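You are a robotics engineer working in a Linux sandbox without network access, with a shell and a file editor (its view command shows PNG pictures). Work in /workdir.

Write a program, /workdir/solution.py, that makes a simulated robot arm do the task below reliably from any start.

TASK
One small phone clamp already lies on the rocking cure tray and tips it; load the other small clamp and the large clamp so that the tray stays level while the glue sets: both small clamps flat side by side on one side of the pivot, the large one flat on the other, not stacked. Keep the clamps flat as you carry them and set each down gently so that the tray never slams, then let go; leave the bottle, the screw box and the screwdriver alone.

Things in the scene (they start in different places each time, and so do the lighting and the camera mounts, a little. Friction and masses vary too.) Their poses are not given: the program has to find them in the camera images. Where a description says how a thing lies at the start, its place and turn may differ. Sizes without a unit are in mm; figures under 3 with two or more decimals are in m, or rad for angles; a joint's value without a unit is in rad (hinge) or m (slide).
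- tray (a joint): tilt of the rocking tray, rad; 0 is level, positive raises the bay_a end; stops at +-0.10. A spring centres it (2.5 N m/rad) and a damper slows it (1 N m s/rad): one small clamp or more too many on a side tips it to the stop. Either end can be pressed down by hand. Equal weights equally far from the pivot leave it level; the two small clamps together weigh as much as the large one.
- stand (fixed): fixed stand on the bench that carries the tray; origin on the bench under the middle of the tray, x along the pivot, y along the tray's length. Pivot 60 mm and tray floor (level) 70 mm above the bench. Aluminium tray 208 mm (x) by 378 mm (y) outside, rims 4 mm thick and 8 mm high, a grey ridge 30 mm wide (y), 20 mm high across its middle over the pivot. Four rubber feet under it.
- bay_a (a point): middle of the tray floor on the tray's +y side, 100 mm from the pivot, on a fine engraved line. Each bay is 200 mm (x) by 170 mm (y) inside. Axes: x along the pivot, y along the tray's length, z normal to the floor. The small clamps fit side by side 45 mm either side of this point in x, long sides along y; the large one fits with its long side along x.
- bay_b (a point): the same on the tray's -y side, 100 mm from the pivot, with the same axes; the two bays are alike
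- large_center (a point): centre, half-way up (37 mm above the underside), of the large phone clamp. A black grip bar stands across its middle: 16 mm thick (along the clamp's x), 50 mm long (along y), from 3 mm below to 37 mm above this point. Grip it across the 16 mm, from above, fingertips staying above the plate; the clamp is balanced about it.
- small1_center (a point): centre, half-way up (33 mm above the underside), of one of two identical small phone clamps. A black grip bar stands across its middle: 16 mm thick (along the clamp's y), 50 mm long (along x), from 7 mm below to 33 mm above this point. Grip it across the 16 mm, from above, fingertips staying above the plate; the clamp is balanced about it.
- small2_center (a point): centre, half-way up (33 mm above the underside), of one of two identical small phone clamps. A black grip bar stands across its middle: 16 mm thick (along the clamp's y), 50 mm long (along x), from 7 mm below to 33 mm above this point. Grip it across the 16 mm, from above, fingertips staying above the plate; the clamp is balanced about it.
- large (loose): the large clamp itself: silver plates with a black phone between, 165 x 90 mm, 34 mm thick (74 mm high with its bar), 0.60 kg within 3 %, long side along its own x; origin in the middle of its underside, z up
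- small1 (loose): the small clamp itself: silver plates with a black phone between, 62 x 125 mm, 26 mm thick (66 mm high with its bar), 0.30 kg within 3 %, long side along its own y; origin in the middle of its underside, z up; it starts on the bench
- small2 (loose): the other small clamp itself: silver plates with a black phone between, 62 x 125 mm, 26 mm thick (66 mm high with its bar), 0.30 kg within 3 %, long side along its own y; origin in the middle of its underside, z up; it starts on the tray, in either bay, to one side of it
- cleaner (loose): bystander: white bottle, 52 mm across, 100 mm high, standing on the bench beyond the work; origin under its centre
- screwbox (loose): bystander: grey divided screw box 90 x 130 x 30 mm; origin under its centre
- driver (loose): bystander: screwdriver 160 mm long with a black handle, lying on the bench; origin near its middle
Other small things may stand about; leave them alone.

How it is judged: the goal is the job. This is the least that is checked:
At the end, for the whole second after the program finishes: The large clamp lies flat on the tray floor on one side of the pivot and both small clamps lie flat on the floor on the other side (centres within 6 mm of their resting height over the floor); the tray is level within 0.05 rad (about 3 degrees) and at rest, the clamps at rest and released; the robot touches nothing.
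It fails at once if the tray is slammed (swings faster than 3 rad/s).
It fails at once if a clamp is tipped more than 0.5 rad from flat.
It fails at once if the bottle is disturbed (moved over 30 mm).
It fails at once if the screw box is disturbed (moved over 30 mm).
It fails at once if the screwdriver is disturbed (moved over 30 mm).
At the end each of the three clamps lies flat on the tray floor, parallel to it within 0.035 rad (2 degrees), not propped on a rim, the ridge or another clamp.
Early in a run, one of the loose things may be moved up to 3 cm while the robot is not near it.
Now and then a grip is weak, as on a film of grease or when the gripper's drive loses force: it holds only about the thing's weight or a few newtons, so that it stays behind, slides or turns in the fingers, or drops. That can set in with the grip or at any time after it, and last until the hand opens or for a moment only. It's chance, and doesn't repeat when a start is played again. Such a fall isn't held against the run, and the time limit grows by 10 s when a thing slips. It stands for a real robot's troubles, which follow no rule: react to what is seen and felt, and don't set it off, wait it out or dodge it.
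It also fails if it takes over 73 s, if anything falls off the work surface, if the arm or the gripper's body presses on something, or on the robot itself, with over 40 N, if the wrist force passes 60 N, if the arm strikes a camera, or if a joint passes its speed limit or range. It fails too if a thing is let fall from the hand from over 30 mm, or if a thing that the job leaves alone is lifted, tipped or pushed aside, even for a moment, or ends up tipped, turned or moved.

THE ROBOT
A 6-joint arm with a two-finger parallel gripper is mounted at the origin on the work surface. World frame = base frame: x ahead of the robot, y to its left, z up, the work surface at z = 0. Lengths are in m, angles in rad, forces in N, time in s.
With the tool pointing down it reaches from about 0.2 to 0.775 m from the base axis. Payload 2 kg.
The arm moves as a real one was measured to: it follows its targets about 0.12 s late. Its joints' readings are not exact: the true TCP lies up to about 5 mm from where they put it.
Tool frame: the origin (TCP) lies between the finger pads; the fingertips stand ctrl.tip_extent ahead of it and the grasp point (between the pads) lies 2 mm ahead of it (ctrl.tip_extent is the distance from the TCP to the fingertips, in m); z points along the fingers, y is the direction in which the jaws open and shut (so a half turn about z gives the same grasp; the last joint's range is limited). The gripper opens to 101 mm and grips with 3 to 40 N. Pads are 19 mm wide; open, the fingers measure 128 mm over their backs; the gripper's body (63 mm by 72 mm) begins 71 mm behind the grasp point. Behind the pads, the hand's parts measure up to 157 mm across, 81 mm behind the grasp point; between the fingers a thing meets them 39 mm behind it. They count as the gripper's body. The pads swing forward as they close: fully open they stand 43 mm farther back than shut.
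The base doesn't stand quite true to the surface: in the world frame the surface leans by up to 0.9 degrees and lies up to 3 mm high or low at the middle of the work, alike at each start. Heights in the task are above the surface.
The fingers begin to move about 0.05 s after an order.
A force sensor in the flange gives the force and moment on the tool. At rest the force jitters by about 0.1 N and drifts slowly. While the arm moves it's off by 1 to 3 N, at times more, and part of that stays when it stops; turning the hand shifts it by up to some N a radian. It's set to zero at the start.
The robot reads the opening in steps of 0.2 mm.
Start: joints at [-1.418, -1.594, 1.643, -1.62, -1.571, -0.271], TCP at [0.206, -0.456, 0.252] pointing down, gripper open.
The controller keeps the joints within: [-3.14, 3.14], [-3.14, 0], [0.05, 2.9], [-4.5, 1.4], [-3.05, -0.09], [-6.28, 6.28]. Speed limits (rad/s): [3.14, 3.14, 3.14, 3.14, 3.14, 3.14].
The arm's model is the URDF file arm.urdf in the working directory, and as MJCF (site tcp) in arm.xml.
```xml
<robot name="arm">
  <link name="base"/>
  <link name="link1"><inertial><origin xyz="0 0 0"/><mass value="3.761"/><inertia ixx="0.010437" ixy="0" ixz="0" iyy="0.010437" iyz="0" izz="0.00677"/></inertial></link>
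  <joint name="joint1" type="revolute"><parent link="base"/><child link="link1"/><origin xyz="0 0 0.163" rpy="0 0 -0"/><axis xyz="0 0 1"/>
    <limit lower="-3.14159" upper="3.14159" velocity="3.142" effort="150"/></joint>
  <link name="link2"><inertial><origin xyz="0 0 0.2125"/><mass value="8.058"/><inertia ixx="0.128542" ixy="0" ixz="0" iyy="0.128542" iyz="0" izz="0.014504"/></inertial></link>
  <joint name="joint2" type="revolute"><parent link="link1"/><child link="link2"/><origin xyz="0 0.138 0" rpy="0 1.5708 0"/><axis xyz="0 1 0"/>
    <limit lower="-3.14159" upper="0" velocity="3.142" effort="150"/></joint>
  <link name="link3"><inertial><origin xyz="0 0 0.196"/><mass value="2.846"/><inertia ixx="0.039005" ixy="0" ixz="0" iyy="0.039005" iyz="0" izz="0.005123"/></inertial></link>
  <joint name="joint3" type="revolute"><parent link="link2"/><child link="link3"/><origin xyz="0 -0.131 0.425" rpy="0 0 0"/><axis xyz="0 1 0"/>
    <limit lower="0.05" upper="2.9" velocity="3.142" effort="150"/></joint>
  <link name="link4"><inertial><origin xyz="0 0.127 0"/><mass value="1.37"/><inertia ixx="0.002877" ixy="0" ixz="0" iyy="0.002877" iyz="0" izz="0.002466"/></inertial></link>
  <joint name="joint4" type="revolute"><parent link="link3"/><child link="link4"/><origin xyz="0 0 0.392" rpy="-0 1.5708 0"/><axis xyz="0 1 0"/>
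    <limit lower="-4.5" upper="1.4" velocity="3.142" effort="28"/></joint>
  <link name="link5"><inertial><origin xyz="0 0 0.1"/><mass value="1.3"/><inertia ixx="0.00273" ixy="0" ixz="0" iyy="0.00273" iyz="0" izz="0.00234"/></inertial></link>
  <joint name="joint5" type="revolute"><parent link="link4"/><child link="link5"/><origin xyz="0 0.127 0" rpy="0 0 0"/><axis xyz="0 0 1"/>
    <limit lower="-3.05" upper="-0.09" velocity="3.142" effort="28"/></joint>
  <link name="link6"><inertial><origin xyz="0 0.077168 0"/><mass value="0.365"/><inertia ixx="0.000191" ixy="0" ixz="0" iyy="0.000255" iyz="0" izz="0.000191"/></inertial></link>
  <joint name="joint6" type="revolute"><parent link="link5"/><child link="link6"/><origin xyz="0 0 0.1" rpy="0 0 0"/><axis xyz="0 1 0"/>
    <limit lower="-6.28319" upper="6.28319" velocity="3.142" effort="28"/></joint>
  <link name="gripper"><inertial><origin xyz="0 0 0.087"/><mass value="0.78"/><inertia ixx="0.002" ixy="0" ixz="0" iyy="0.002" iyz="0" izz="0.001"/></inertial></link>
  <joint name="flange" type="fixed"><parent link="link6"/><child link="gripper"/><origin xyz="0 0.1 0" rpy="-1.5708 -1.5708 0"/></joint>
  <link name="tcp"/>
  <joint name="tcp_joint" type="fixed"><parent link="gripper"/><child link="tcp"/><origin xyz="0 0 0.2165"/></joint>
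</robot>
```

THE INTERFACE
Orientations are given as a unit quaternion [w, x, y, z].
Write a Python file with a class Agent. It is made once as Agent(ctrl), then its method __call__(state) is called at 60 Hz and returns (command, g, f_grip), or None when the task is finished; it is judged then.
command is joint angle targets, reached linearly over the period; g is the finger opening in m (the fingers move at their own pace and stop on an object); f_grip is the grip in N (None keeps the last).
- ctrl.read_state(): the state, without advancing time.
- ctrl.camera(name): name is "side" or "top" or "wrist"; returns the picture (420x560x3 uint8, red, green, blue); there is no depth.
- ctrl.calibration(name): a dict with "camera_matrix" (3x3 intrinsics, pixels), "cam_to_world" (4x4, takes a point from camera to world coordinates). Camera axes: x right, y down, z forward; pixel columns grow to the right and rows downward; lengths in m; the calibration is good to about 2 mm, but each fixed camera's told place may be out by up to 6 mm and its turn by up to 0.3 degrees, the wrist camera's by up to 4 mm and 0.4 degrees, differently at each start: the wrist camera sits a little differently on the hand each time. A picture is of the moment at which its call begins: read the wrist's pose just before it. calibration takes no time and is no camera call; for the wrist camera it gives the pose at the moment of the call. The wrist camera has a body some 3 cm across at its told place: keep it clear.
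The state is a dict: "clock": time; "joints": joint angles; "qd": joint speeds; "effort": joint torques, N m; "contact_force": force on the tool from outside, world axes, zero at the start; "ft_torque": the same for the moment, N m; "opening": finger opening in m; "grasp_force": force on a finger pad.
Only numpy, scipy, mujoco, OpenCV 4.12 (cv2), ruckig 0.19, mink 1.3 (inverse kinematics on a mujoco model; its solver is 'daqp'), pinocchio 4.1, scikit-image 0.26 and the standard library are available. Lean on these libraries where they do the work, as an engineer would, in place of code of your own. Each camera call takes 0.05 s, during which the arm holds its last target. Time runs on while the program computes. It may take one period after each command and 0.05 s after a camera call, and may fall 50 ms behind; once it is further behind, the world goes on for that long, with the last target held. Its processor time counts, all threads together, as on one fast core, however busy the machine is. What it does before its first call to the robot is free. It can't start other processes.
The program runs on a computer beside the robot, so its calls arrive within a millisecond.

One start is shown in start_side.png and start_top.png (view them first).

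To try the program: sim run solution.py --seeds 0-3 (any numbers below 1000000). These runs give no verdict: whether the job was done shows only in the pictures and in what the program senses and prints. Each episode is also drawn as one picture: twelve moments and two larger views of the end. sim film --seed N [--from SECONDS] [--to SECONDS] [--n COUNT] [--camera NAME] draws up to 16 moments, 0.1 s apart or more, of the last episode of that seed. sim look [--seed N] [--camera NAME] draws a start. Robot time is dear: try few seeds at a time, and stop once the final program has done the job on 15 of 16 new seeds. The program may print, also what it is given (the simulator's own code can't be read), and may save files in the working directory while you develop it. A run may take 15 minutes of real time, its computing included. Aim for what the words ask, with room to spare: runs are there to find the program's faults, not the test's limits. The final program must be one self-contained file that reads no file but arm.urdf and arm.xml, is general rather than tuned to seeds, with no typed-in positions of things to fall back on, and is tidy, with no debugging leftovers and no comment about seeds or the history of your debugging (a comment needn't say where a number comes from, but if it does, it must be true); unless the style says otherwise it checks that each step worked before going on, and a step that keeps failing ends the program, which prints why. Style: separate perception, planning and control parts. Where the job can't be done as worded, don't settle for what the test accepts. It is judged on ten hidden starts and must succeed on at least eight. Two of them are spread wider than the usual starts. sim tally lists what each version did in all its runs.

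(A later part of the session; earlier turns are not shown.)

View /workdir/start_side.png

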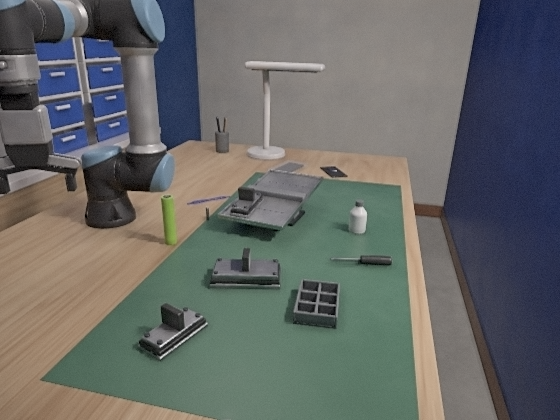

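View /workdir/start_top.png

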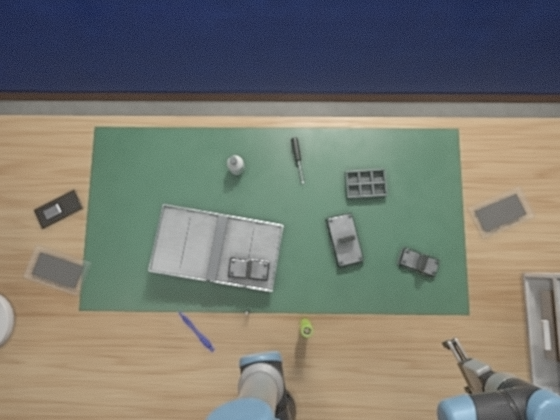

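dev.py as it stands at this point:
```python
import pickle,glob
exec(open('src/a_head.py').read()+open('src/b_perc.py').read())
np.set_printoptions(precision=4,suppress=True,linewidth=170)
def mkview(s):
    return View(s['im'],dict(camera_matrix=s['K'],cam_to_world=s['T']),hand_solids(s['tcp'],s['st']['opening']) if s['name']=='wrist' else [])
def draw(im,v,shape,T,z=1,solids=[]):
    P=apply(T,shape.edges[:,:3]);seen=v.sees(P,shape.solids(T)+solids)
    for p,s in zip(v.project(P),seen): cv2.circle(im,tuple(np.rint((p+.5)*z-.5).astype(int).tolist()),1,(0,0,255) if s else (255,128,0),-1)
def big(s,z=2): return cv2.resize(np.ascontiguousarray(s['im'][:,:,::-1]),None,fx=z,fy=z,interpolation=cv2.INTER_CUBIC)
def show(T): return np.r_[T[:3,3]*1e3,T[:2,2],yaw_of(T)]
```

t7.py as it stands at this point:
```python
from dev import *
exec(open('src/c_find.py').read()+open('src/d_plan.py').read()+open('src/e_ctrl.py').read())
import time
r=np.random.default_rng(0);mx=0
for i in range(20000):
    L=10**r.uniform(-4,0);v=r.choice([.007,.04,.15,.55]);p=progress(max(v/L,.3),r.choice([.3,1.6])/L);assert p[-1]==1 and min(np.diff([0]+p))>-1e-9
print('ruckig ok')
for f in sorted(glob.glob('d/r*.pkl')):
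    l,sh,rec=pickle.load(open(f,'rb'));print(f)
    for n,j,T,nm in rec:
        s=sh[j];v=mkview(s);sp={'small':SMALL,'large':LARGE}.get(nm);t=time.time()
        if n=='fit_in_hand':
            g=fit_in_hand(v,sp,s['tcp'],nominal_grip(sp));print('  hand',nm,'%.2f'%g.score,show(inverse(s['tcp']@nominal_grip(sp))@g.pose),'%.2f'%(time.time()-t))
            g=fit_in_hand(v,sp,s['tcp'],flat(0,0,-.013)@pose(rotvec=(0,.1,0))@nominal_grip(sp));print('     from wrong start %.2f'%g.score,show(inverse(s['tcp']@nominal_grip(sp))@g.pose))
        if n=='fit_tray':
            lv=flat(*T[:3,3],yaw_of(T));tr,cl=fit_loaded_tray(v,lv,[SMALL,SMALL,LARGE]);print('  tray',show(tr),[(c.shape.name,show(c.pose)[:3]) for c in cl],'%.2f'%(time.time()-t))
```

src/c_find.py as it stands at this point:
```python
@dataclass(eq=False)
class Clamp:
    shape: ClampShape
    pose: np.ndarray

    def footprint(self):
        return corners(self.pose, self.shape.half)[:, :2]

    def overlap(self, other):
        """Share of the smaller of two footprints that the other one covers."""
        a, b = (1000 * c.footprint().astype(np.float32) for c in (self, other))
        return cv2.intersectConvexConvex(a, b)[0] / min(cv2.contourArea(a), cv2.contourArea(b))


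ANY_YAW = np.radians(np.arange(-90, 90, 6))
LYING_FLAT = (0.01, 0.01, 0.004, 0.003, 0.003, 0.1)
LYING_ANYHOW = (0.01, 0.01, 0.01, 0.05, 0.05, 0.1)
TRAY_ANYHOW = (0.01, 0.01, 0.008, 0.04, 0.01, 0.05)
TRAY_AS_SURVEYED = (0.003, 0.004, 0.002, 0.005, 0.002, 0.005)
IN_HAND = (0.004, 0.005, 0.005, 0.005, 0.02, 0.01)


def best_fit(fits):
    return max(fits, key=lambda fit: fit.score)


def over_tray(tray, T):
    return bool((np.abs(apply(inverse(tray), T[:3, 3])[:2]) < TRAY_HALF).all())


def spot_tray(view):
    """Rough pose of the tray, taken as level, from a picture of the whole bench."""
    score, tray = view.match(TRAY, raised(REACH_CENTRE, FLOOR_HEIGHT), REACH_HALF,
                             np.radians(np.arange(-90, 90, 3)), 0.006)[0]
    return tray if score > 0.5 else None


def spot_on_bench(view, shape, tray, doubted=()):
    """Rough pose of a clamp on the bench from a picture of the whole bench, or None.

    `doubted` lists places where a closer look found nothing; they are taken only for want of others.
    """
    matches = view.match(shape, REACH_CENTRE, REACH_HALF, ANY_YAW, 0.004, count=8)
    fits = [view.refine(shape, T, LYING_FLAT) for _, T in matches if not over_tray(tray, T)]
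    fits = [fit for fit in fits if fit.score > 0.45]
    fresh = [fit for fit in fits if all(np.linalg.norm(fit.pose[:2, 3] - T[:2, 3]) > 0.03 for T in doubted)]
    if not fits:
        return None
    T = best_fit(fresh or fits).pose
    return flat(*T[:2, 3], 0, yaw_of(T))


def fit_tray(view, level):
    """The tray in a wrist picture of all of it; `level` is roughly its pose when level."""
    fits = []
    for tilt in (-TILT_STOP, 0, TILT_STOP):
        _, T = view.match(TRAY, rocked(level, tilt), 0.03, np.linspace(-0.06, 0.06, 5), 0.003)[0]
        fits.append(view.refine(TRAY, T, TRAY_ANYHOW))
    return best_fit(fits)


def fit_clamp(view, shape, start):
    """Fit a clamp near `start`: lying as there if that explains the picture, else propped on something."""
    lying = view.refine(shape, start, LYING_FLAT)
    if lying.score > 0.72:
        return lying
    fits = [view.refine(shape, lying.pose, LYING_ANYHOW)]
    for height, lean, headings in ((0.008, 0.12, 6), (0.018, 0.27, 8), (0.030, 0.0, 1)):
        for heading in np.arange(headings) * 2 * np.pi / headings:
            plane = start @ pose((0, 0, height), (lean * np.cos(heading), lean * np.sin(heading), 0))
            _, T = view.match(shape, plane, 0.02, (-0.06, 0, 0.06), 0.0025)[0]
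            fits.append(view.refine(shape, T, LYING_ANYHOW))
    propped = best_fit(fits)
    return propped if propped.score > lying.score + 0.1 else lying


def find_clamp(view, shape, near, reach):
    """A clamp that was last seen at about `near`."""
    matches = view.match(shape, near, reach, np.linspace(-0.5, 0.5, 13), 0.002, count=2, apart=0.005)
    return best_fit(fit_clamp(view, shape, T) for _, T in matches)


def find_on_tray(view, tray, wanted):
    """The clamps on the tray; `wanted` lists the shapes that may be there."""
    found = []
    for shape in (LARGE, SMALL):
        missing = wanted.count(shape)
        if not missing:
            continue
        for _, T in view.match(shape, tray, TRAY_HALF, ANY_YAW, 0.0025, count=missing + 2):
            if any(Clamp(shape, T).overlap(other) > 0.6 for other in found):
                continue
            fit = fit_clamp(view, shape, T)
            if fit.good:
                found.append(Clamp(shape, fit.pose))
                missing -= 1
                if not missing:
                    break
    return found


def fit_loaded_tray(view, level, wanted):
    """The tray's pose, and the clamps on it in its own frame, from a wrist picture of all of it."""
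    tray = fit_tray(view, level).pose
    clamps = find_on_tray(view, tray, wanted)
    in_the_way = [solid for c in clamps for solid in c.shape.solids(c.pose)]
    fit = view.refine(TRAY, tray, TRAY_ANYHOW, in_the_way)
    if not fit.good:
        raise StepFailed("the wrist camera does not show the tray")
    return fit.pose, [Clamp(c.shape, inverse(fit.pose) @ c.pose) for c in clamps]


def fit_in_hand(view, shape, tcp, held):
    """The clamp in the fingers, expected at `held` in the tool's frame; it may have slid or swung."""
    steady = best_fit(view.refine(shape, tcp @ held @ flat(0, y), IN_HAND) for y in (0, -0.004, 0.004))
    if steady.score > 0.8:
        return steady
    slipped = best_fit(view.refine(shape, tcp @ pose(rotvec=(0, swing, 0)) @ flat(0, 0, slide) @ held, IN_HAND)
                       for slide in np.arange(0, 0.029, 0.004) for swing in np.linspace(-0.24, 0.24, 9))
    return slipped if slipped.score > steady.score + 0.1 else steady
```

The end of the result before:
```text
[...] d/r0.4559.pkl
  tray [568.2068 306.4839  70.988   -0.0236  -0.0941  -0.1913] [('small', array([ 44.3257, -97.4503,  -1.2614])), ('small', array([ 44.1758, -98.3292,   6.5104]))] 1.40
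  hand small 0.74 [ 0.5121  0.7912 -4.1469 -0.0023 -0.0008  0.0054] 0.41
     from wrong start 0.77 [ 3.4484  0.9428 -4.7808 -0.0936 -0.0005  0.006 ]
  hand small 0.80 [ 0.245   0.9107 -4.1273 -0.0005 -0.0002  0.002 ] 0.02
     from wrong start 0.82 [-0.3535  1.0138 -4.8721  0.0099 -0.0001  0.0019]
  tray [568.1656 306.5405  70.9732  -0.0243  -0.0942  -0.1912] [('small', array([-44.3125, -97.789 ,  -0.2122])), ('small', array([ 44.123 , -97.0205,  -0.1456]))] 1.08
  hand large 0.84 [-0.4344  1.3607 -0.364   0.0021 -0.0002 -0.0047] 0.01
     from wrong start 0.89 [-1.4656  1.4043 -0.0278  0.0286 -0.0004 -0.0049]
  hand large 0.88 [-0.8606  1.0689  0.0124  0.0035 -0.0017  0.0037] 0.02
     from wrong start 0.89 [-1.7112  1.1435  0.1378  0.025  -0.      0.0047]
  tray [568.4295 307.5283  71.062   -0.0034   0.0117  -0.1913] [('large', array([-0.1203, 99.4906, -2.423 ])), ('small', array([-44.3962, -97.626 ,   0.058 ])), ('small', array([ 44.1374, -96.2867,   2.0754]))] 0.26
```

```bash
cd /workdir; cat > t8.py <<'E'
from dev import *
exec(open('src/c_find.py').read()+open('src/d_plan.py').read())
def groups(v,sp,T):
    E=sp.edges;P=apply(T,E[:,:3]);seen=v.sees(P,sp.solids(T));uv=v.project(P);t=v.project(apply(T,E[:,:3]+1e-4*np.cross((0,0,1),E[:,3:])))-uv;nn=np.c_[-t[:,1],t[:,0]]/np.linalg.norm(t,axis=1)[:,None]
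    o,c=v._edge_offsets('grey',uv,nn,2);mm=np.clip(.001*v.K[0,0]/np.linalg.norm(T[:3,3]-v.eye),1,1.5)
    g=np.where(E[:,2]>sp.thickness+.01,2,np.where(E[:,2]>sp.thickness+.001,1,0));out=[]
    for th in(.04,.12,.2):
        w=np.exp(-(o/mm)**2/2)*np.clip(c/th,0,1) if th>.05 else (abs(o)<mm)&(c>th)
        out.append(' '.join('%.2f'%w[seen&(g==k)].mean() if (seen&(g==k)).any() else ' -- ' for k in range(3))+' =%.2f'%w[seen].mean())
    return ' | '.join(out)
for f in sorted(glob.glob('d/r*.pkl')):
    l,sh,rec=pickle.load(open(f,'rb'));print(f)
    for n,j,T,nm in rec:
        s=sh[j];v=mkview(s);sp={'small':SMALL,'large':LARGE}.get(nm)
        if n in('find_clamp','fit_in_hand'): print('  T',n[:6],nm,groups(v,sp,T))
        if n=='fit_tray':
            for sp in(SMALL,LARGE):
                for sc,X in v.match(sp,T,TRAY_HALF,ANY_YAW,.0025,count=3):
                    g=fit_clamp(v,sp,X)
                    if g.score>.48: print('   ',sp.name,'%.2f '%sc,groups(v,sp,g.pose),show(inverse(T)@g.pose).round(2))
E
python3 t8.py
```

```text
d/r0.4342.pkl
    small 0.35  0.65 0.75 0.79 =0.71 | 0.65 0.76 0.72 =0.70 | 0.61 0.74 0.67 =0.66 [ -43.29 -110.37   -1.07   -0.     -0.      0.08]
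  T find_c small 0.81 0.97 1.00 =0.90 | 0.83 0.90 0.84 =0.86 | 0.83 0.87 0.80 =0.84
  T find_c small 0.83 0.90 0.89 =0.86 | 0.83 0.87 0.72 =0.82 | 0.76 0.84 0.69 =0.77
  T fit_in small 0.82 0.85 0.50 =0.79 | 0.79 0.76 0.55 =0.75 | 0.75 0.76 0.52 =0.72
    small 0.36  0.68 0.72 0.75 =0.71 | 0.66 0.74 0.70 =0.69 | 0.62 0.73 0.65 =0.66 [ -43.36 -110.21   -0.94   -0.     -0.      0.07]
  T find_c small 0.83 0.97 0.89 =0.89 | 0.86 0.94 0.76 =0.86 | 0.85 0.90 0.73 =0.84
  T find_c small 0.83 0.93 0.58 =0.81 | 0.83 0.86 0.71 =0.81 | 0.76 0.82 0.68 =0.76
  T fit_in small 0.84 0.90 0.71 =0.85 | 0.83 0.83 0.58 =0.80 | 0.74 0.82 0.50 =0.74
  T fit_in small 0.84 0.85 0.71 =0.83 | 0.85 0.81 0.47 =0.79 | 0.75 0.81 0.37 =0.73
    small 0.37  0.67 0.78 0.96 =0.77 | 0.69 0.78 0.70 =0.72 | 0.68 0.77 0.60 =0.69 [  46.47 -105.67   -0.6    -0.     -0.      0.  ]
    small 0.36  0.75 0.80 0.79 =0.77 | 0.68 0.79 0.72 =0.72 | 0.65 0.76 0.67 =0.69 [ -43.3  -110.3    -0.9    -0.      0.      0.07]
    large 0.28  0.73 0.20 0.32 =0.53 | 0.70 0.19 0.29 =0.51 | 0.66 0.12 0.19 =0.45 [ 62.32 -95.07   7.09  -0.01  -0.1    0.01]
  T find_c large 0.88 0.95 0.75 =0.87 | 0.85 0.90 0.80 =0.85 | 0.82 0.87 0.80 =0.83
  T find_c large 0.85 0.85 0.84 =0.85 | 0.86 0.86 0.78 =0.85 | 0.85 0.81 0.76 =0.83
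  T fit_in large 0.94 0.70 0.71 =0.86 | 0.91 0.72 0.60 =0.83 | 0.83 0.68 0.54 =0.76
  T fit_in large 0.94 0.60 0.71 =0.84 | 0.87 0.58 0.63 =0.78 | 0.77 0.53 0.57 =0.69
    small 0.39  0.60 0.80 0.89 =0.73 | 0.69 0.76 0.84 =0.74 | 0.67 0.73 0.74 =0.70 [  46.38 -105.59   -0.22   -0.     -0.      0.  ]
    small 0.35  0.75 0.75 1.00 =0.81 | 0.72 0.74 0.92 =0.77 | 0.66 0.73 0.86 =0.72 [ -43.33 -110.1    -0.91   -0.     -0.      0.07]
    large 0.34  0.75 0.78 0.75 =0.75 | 0.67 0.74 0.80 =0.71 | 0.59 0.73 0.78 =0.66 [ -0.85 110.11  -3.51  -0.     0.    -1.58]
d/r0.4357.pkl
    small 0.39  0.72 0.72 0.86 =0.75 | 0.72 0.75 0.78 =0.74 | 0.70 0.75 0.69 =0.71 [ 52.89 -92.03   2.26   0.    -0.     0.08]
  T find_c small 0.84 0.97 0.86 =0.88 | 0.80 0.91 0.81 =0.83 | 0.78 0.87 0.75 =0.80
  T find_c small 0.87 0.74 0.74 =0.81 | 0.86 0.70 0.71 =0.78 | 0.84 0.66 0.70 =0.76
  T fit_in small 0.81 0.65 0.29 =0.69 | 0.81 0.64 0.31 =0.69 | 0.77 0.58 0.29 =0.65
  T fit_in small 0.90 0.85 0.43 =0.83 | 0.83 0.76 0.55 =0.77 | 0.71 0.72 0.43 =0.68
    small 0.40  0.73 0.78 0.68 =0.73 | 0.72 0.78 0.60 =0.71 | 0.70 0.77 0.54 =0.69 [ 52.89 -92.13   1.69  -0.    -0.     0.08]
    small 0.38  0.62 0.72 0.93 =0.72 | 0.67 0.75 0.83 =0.73 | 0.62 0.72 0.75 =0.68 [-40.93 -93.64  -1.11  -0.    -0.     0.01]
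    large 0.32  0.64 0.23 0.54 =0.52 | 0.60 0.27 0.44 =0.49 | 0.56 0.19 0.37 =0.44 [-54.59 -96.62  -0.03   0.03   0.08   0.03]
  T find_c large 0.69 0.93 0.71 =0.75 | 0.75 0.86 0.75 =0.78 | 0.73 0.79 0.75 =0.75
  T find_c large 0.88 0.65 0.53 =0.77 | 0.88 0.71 0.72 =0.81 | 0.86 0.69 0.70 =0.79
  T fit_in large 0.96 0.65 0.29 =0.82 | 0.91 0.63 0.42 =0.79 | 0.89 0.58 0.39 =0.77
  T fit_in large 0.94 0.60 0.29 =0.80 | 0.86 0.63 0.56 =0.78 | 0.81 0.57 0.47 =0.72
    small 0.42  0.77 0.85 0.93 =0.83 | 0.76 0.80 0.84 =0.79 | 0.75 0.78 0.78 =0.77 [ 52.7  -92.88   1.48  -0.    -0.     0.09]
    small 0.37  0.61 0.78 0.96 =0.74 | 0.68 0.69 0.87 =0.73 | 0.63 0.67 0.84 =0.69 [-40.27 -93.52   0.19  -0.    -0.     0.01]
    small 0.25  0.60 0.17 0.82 =0.52 | 0.51 0.18 0.70 =0.45 | 0.45 0.11 0.66 =0.39 [-2.14 75.31  7.24  0.03  0.11 -1.56]
    large 0.39  0.74 0.75 0.82 =0.75 | 0.67 0.78 0.88 =0.73 | 0.57 0.76 0.88 =0.67 [-0.09 93.08 -2.48 -0.    0.   -1.57]
    large 0.33  0.66 0.23 0.32 =0.50 | 0.62 0.27 0.39 =0.50 | 0.59 0.21 0.36 =0.45 [-52.79 -97.33   5.68   0.07   0.08   0.03]
d/r0.4417.pkl
    small 0.33  0.77 0.78 0.79 =0.77 | 0.74 0.78 0.80 =0.77 | 0.66 0.77 0.79 =0.72 [-47.54 105.87  -5.22  -0.     0.    -0.03]
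    large 0.29  0.66 0.34 0.63 =0.56 | 0.65 0.31 0.59 =0.55 | 0.62 0.25 0.57 =0.51 [-48.67  89.93   8.3   -0.1   -0.09  -0.07]
  T find_c small 0.81 1.00 0.86 =0.88 | 0.81 0.91 0.81 =0.84 | 0.80 0.87 0.76 =0.81
  T find_c small 0.92 0.90 0.84 =0.90 | 0.84 0.85 0.75 =0.83 | 0.81 0.79 0.72 =0.79
  T fit_in small 0.88 0.55 0.44 =0.71 | 0.86 0.66 0.55 =0.75 | 0.85 0.64 0.51 =0.73
  T fit_in small 0.91 0.75 0.86 =0.85 | 0.80 0.71 0.67 =0.75 | 0.72 0.65 0.60 =0.68
    small 0.37  0.76 0.75 1.00 =0.81 | 0.75 0.74 0.95 =0.79 | 0.70 0.73 0.88 =0.75 [ 42.2  107.37  -3.94   0.     0.    -0.01]
    small 0.32  0.82 0.78 0.75 =0.79 | 0.77 0.78 0.80 =0.78 | 0.71 0.77 0.79 =0.74 [-47.29 105.71  -5.34  -0.     0.    -0.03]
    large 0.30  0.55 0.45 0.68 =0.55 | 0.60 0.45 0.64 =0.57 | 0.57 0.37 0.60 =0.53 [-57.85 101.21  -6.57   0.02   0.02   0.  ]
  T find_c large 0.96 0.93 0.61 =0.89 | 0.89 0.89 0.72 =0.86 | 0.86 0.85 0.70 =0.83
  T find_c large 0.98 0.85 0.84 =0.92 | 0.96 0.81 0.86 =0.90 | 0.95 0.78 0.86 =0.89
  T fit_in large 0.94 0.85 0.67 =0.89 | 0.91 0.81 0.65 =0.86 | 0.89 0.77 0.58 =0.83
  T fit_in large 0.85 0.65 0.78 =0.79 | 0.80 0.68 0.74 =0.77 | 0.69 0.64 0.69 =0.68
    small 0.40  0.71 0.82 0.93 =0.80 | 0.74 0.76 0.88 =0.78 | 0.71 0.73 0.87 =0.75 [ 42.27 106.47  -2.55   0.     0.    -0.  ]
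    small 0.35  0.87 0.80 0.82 =0.84 | 0.84 0.77 0.82 =0.81 | 0.78 0.75 0.82 =0.78 [-47.   105.1   -4.88  -0.     0.    -0.03]
    large 0.39  0.75 0.72 0.82 =0.75 | 0.69 0.75 0.83 =0.73 | 0.61 0.72 0.81 =0.67 [   0.98 -106.4    -1.42   -0.      0.     -1.57]
    large 0.31  0.64 0.40 0.25 =0.51 | 0.57 0.40 0.24 =0.47 | 0.52 0.36 0.19 =0.42 [ -7.79 137.07   0.02   0.     0.    -1.57]
d/r0.4559.pkl
    small 0.30  0.55 0.88 0.86 =0.72 | 0.56 0.86 0.79 =0.71 | 0.53 0.86 0.67 =0.67 [ 44.34 -97.48  -1.28  -0.    -0.     0.05]
  T find_c small 0.71 0.97 0.79 =0.81 | 0.77 0.93 0.70 =0.81 | 0.77 0.87 0.67 =0.78
  T find_c small 0.85 0.84 0.63 =0.81 | 0.83 0.78 0.68 =0.79 | 0.83 0.77 0.63 =0.78
  T fit_in small 0.86 0.70 0.67 =0.78 | 0.85 0.69 0.51 =0.75 | 0.85 0.67 0.46 =0.74
  T fit_in small 0.86 0.80 0.67 =0.81 | 0.85 0.78 0.59 =0.79 | 0.84 0.76 0.51 =0.77
    small 0.35  0.62 0.72 0.93 =0.72 | 0.59 0.77 0.83 =0.70 | 0.54 0.74 0.71 =0.64 [-44.31 -97.77  -0.17   0.    -0.    -0.  ]
    small 0.31  0.46 0.90 0.93 =0.70 | 0.48 0.87 0.84 =0.69 | 0.47 0.86 0.71 =0.65 [ 44.16 -97.06  -0.28  -0.     0.     0.04]
    large 0.24  0.67 0.23 0.18 =0.48 | 0.67 0.20 0.23 =0.48 | 0.66 0.17 0.17 =0.46 [ 62.42 -95.87  13.92  -0.03  -0.26   0.02]
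  T find_c large 0.90 0.97 0.89 =0.92 | 0.85 0.87 0.89 =0.86 | 0.82 0.83 0.89 =0.83
  T find_c large 0.94 0.92 0.84 =0.92 | 0.93 0.86 0.88 =0.90 | 0.90 0.83 0.88 =0.88
  T fit_in large 0.91 0.80 0.71 =0.86 | 0.85 0.74 0.54 =0.80 | 0.76 0.71 0.43 =0.72
  T fit_in large 0.92 0.85 0.86 =0.90 | 0.86 0.72 0.62 =0.80 | 0.69 0.72 0.56 =0.69
    small 0.41  0.77 0.65 1.00 =0.78 | 0.73 0.73 0.91 =0.77 | 0.67 0.71 0.86 =0.72 [-44.37 -97.59   0.12   0.    -0.    -0.  ]
    small 0.35  0.69 0.88 1.00 =0.82 | 0.72 0.83 0.90 =0.80 | 0.69 0.81 0.84 =0.76 [ 44.17 -96.24   2.2    0.    -0.     0.05]
    large 0.40  0.74 0.85 0.82 =0.78 | 0.67 0.83 0.88 =0.75 | 0.51 0.82 0.88 =0.65 [-0.07 99.52 -2.48 -0.    0.   -1.58]
```

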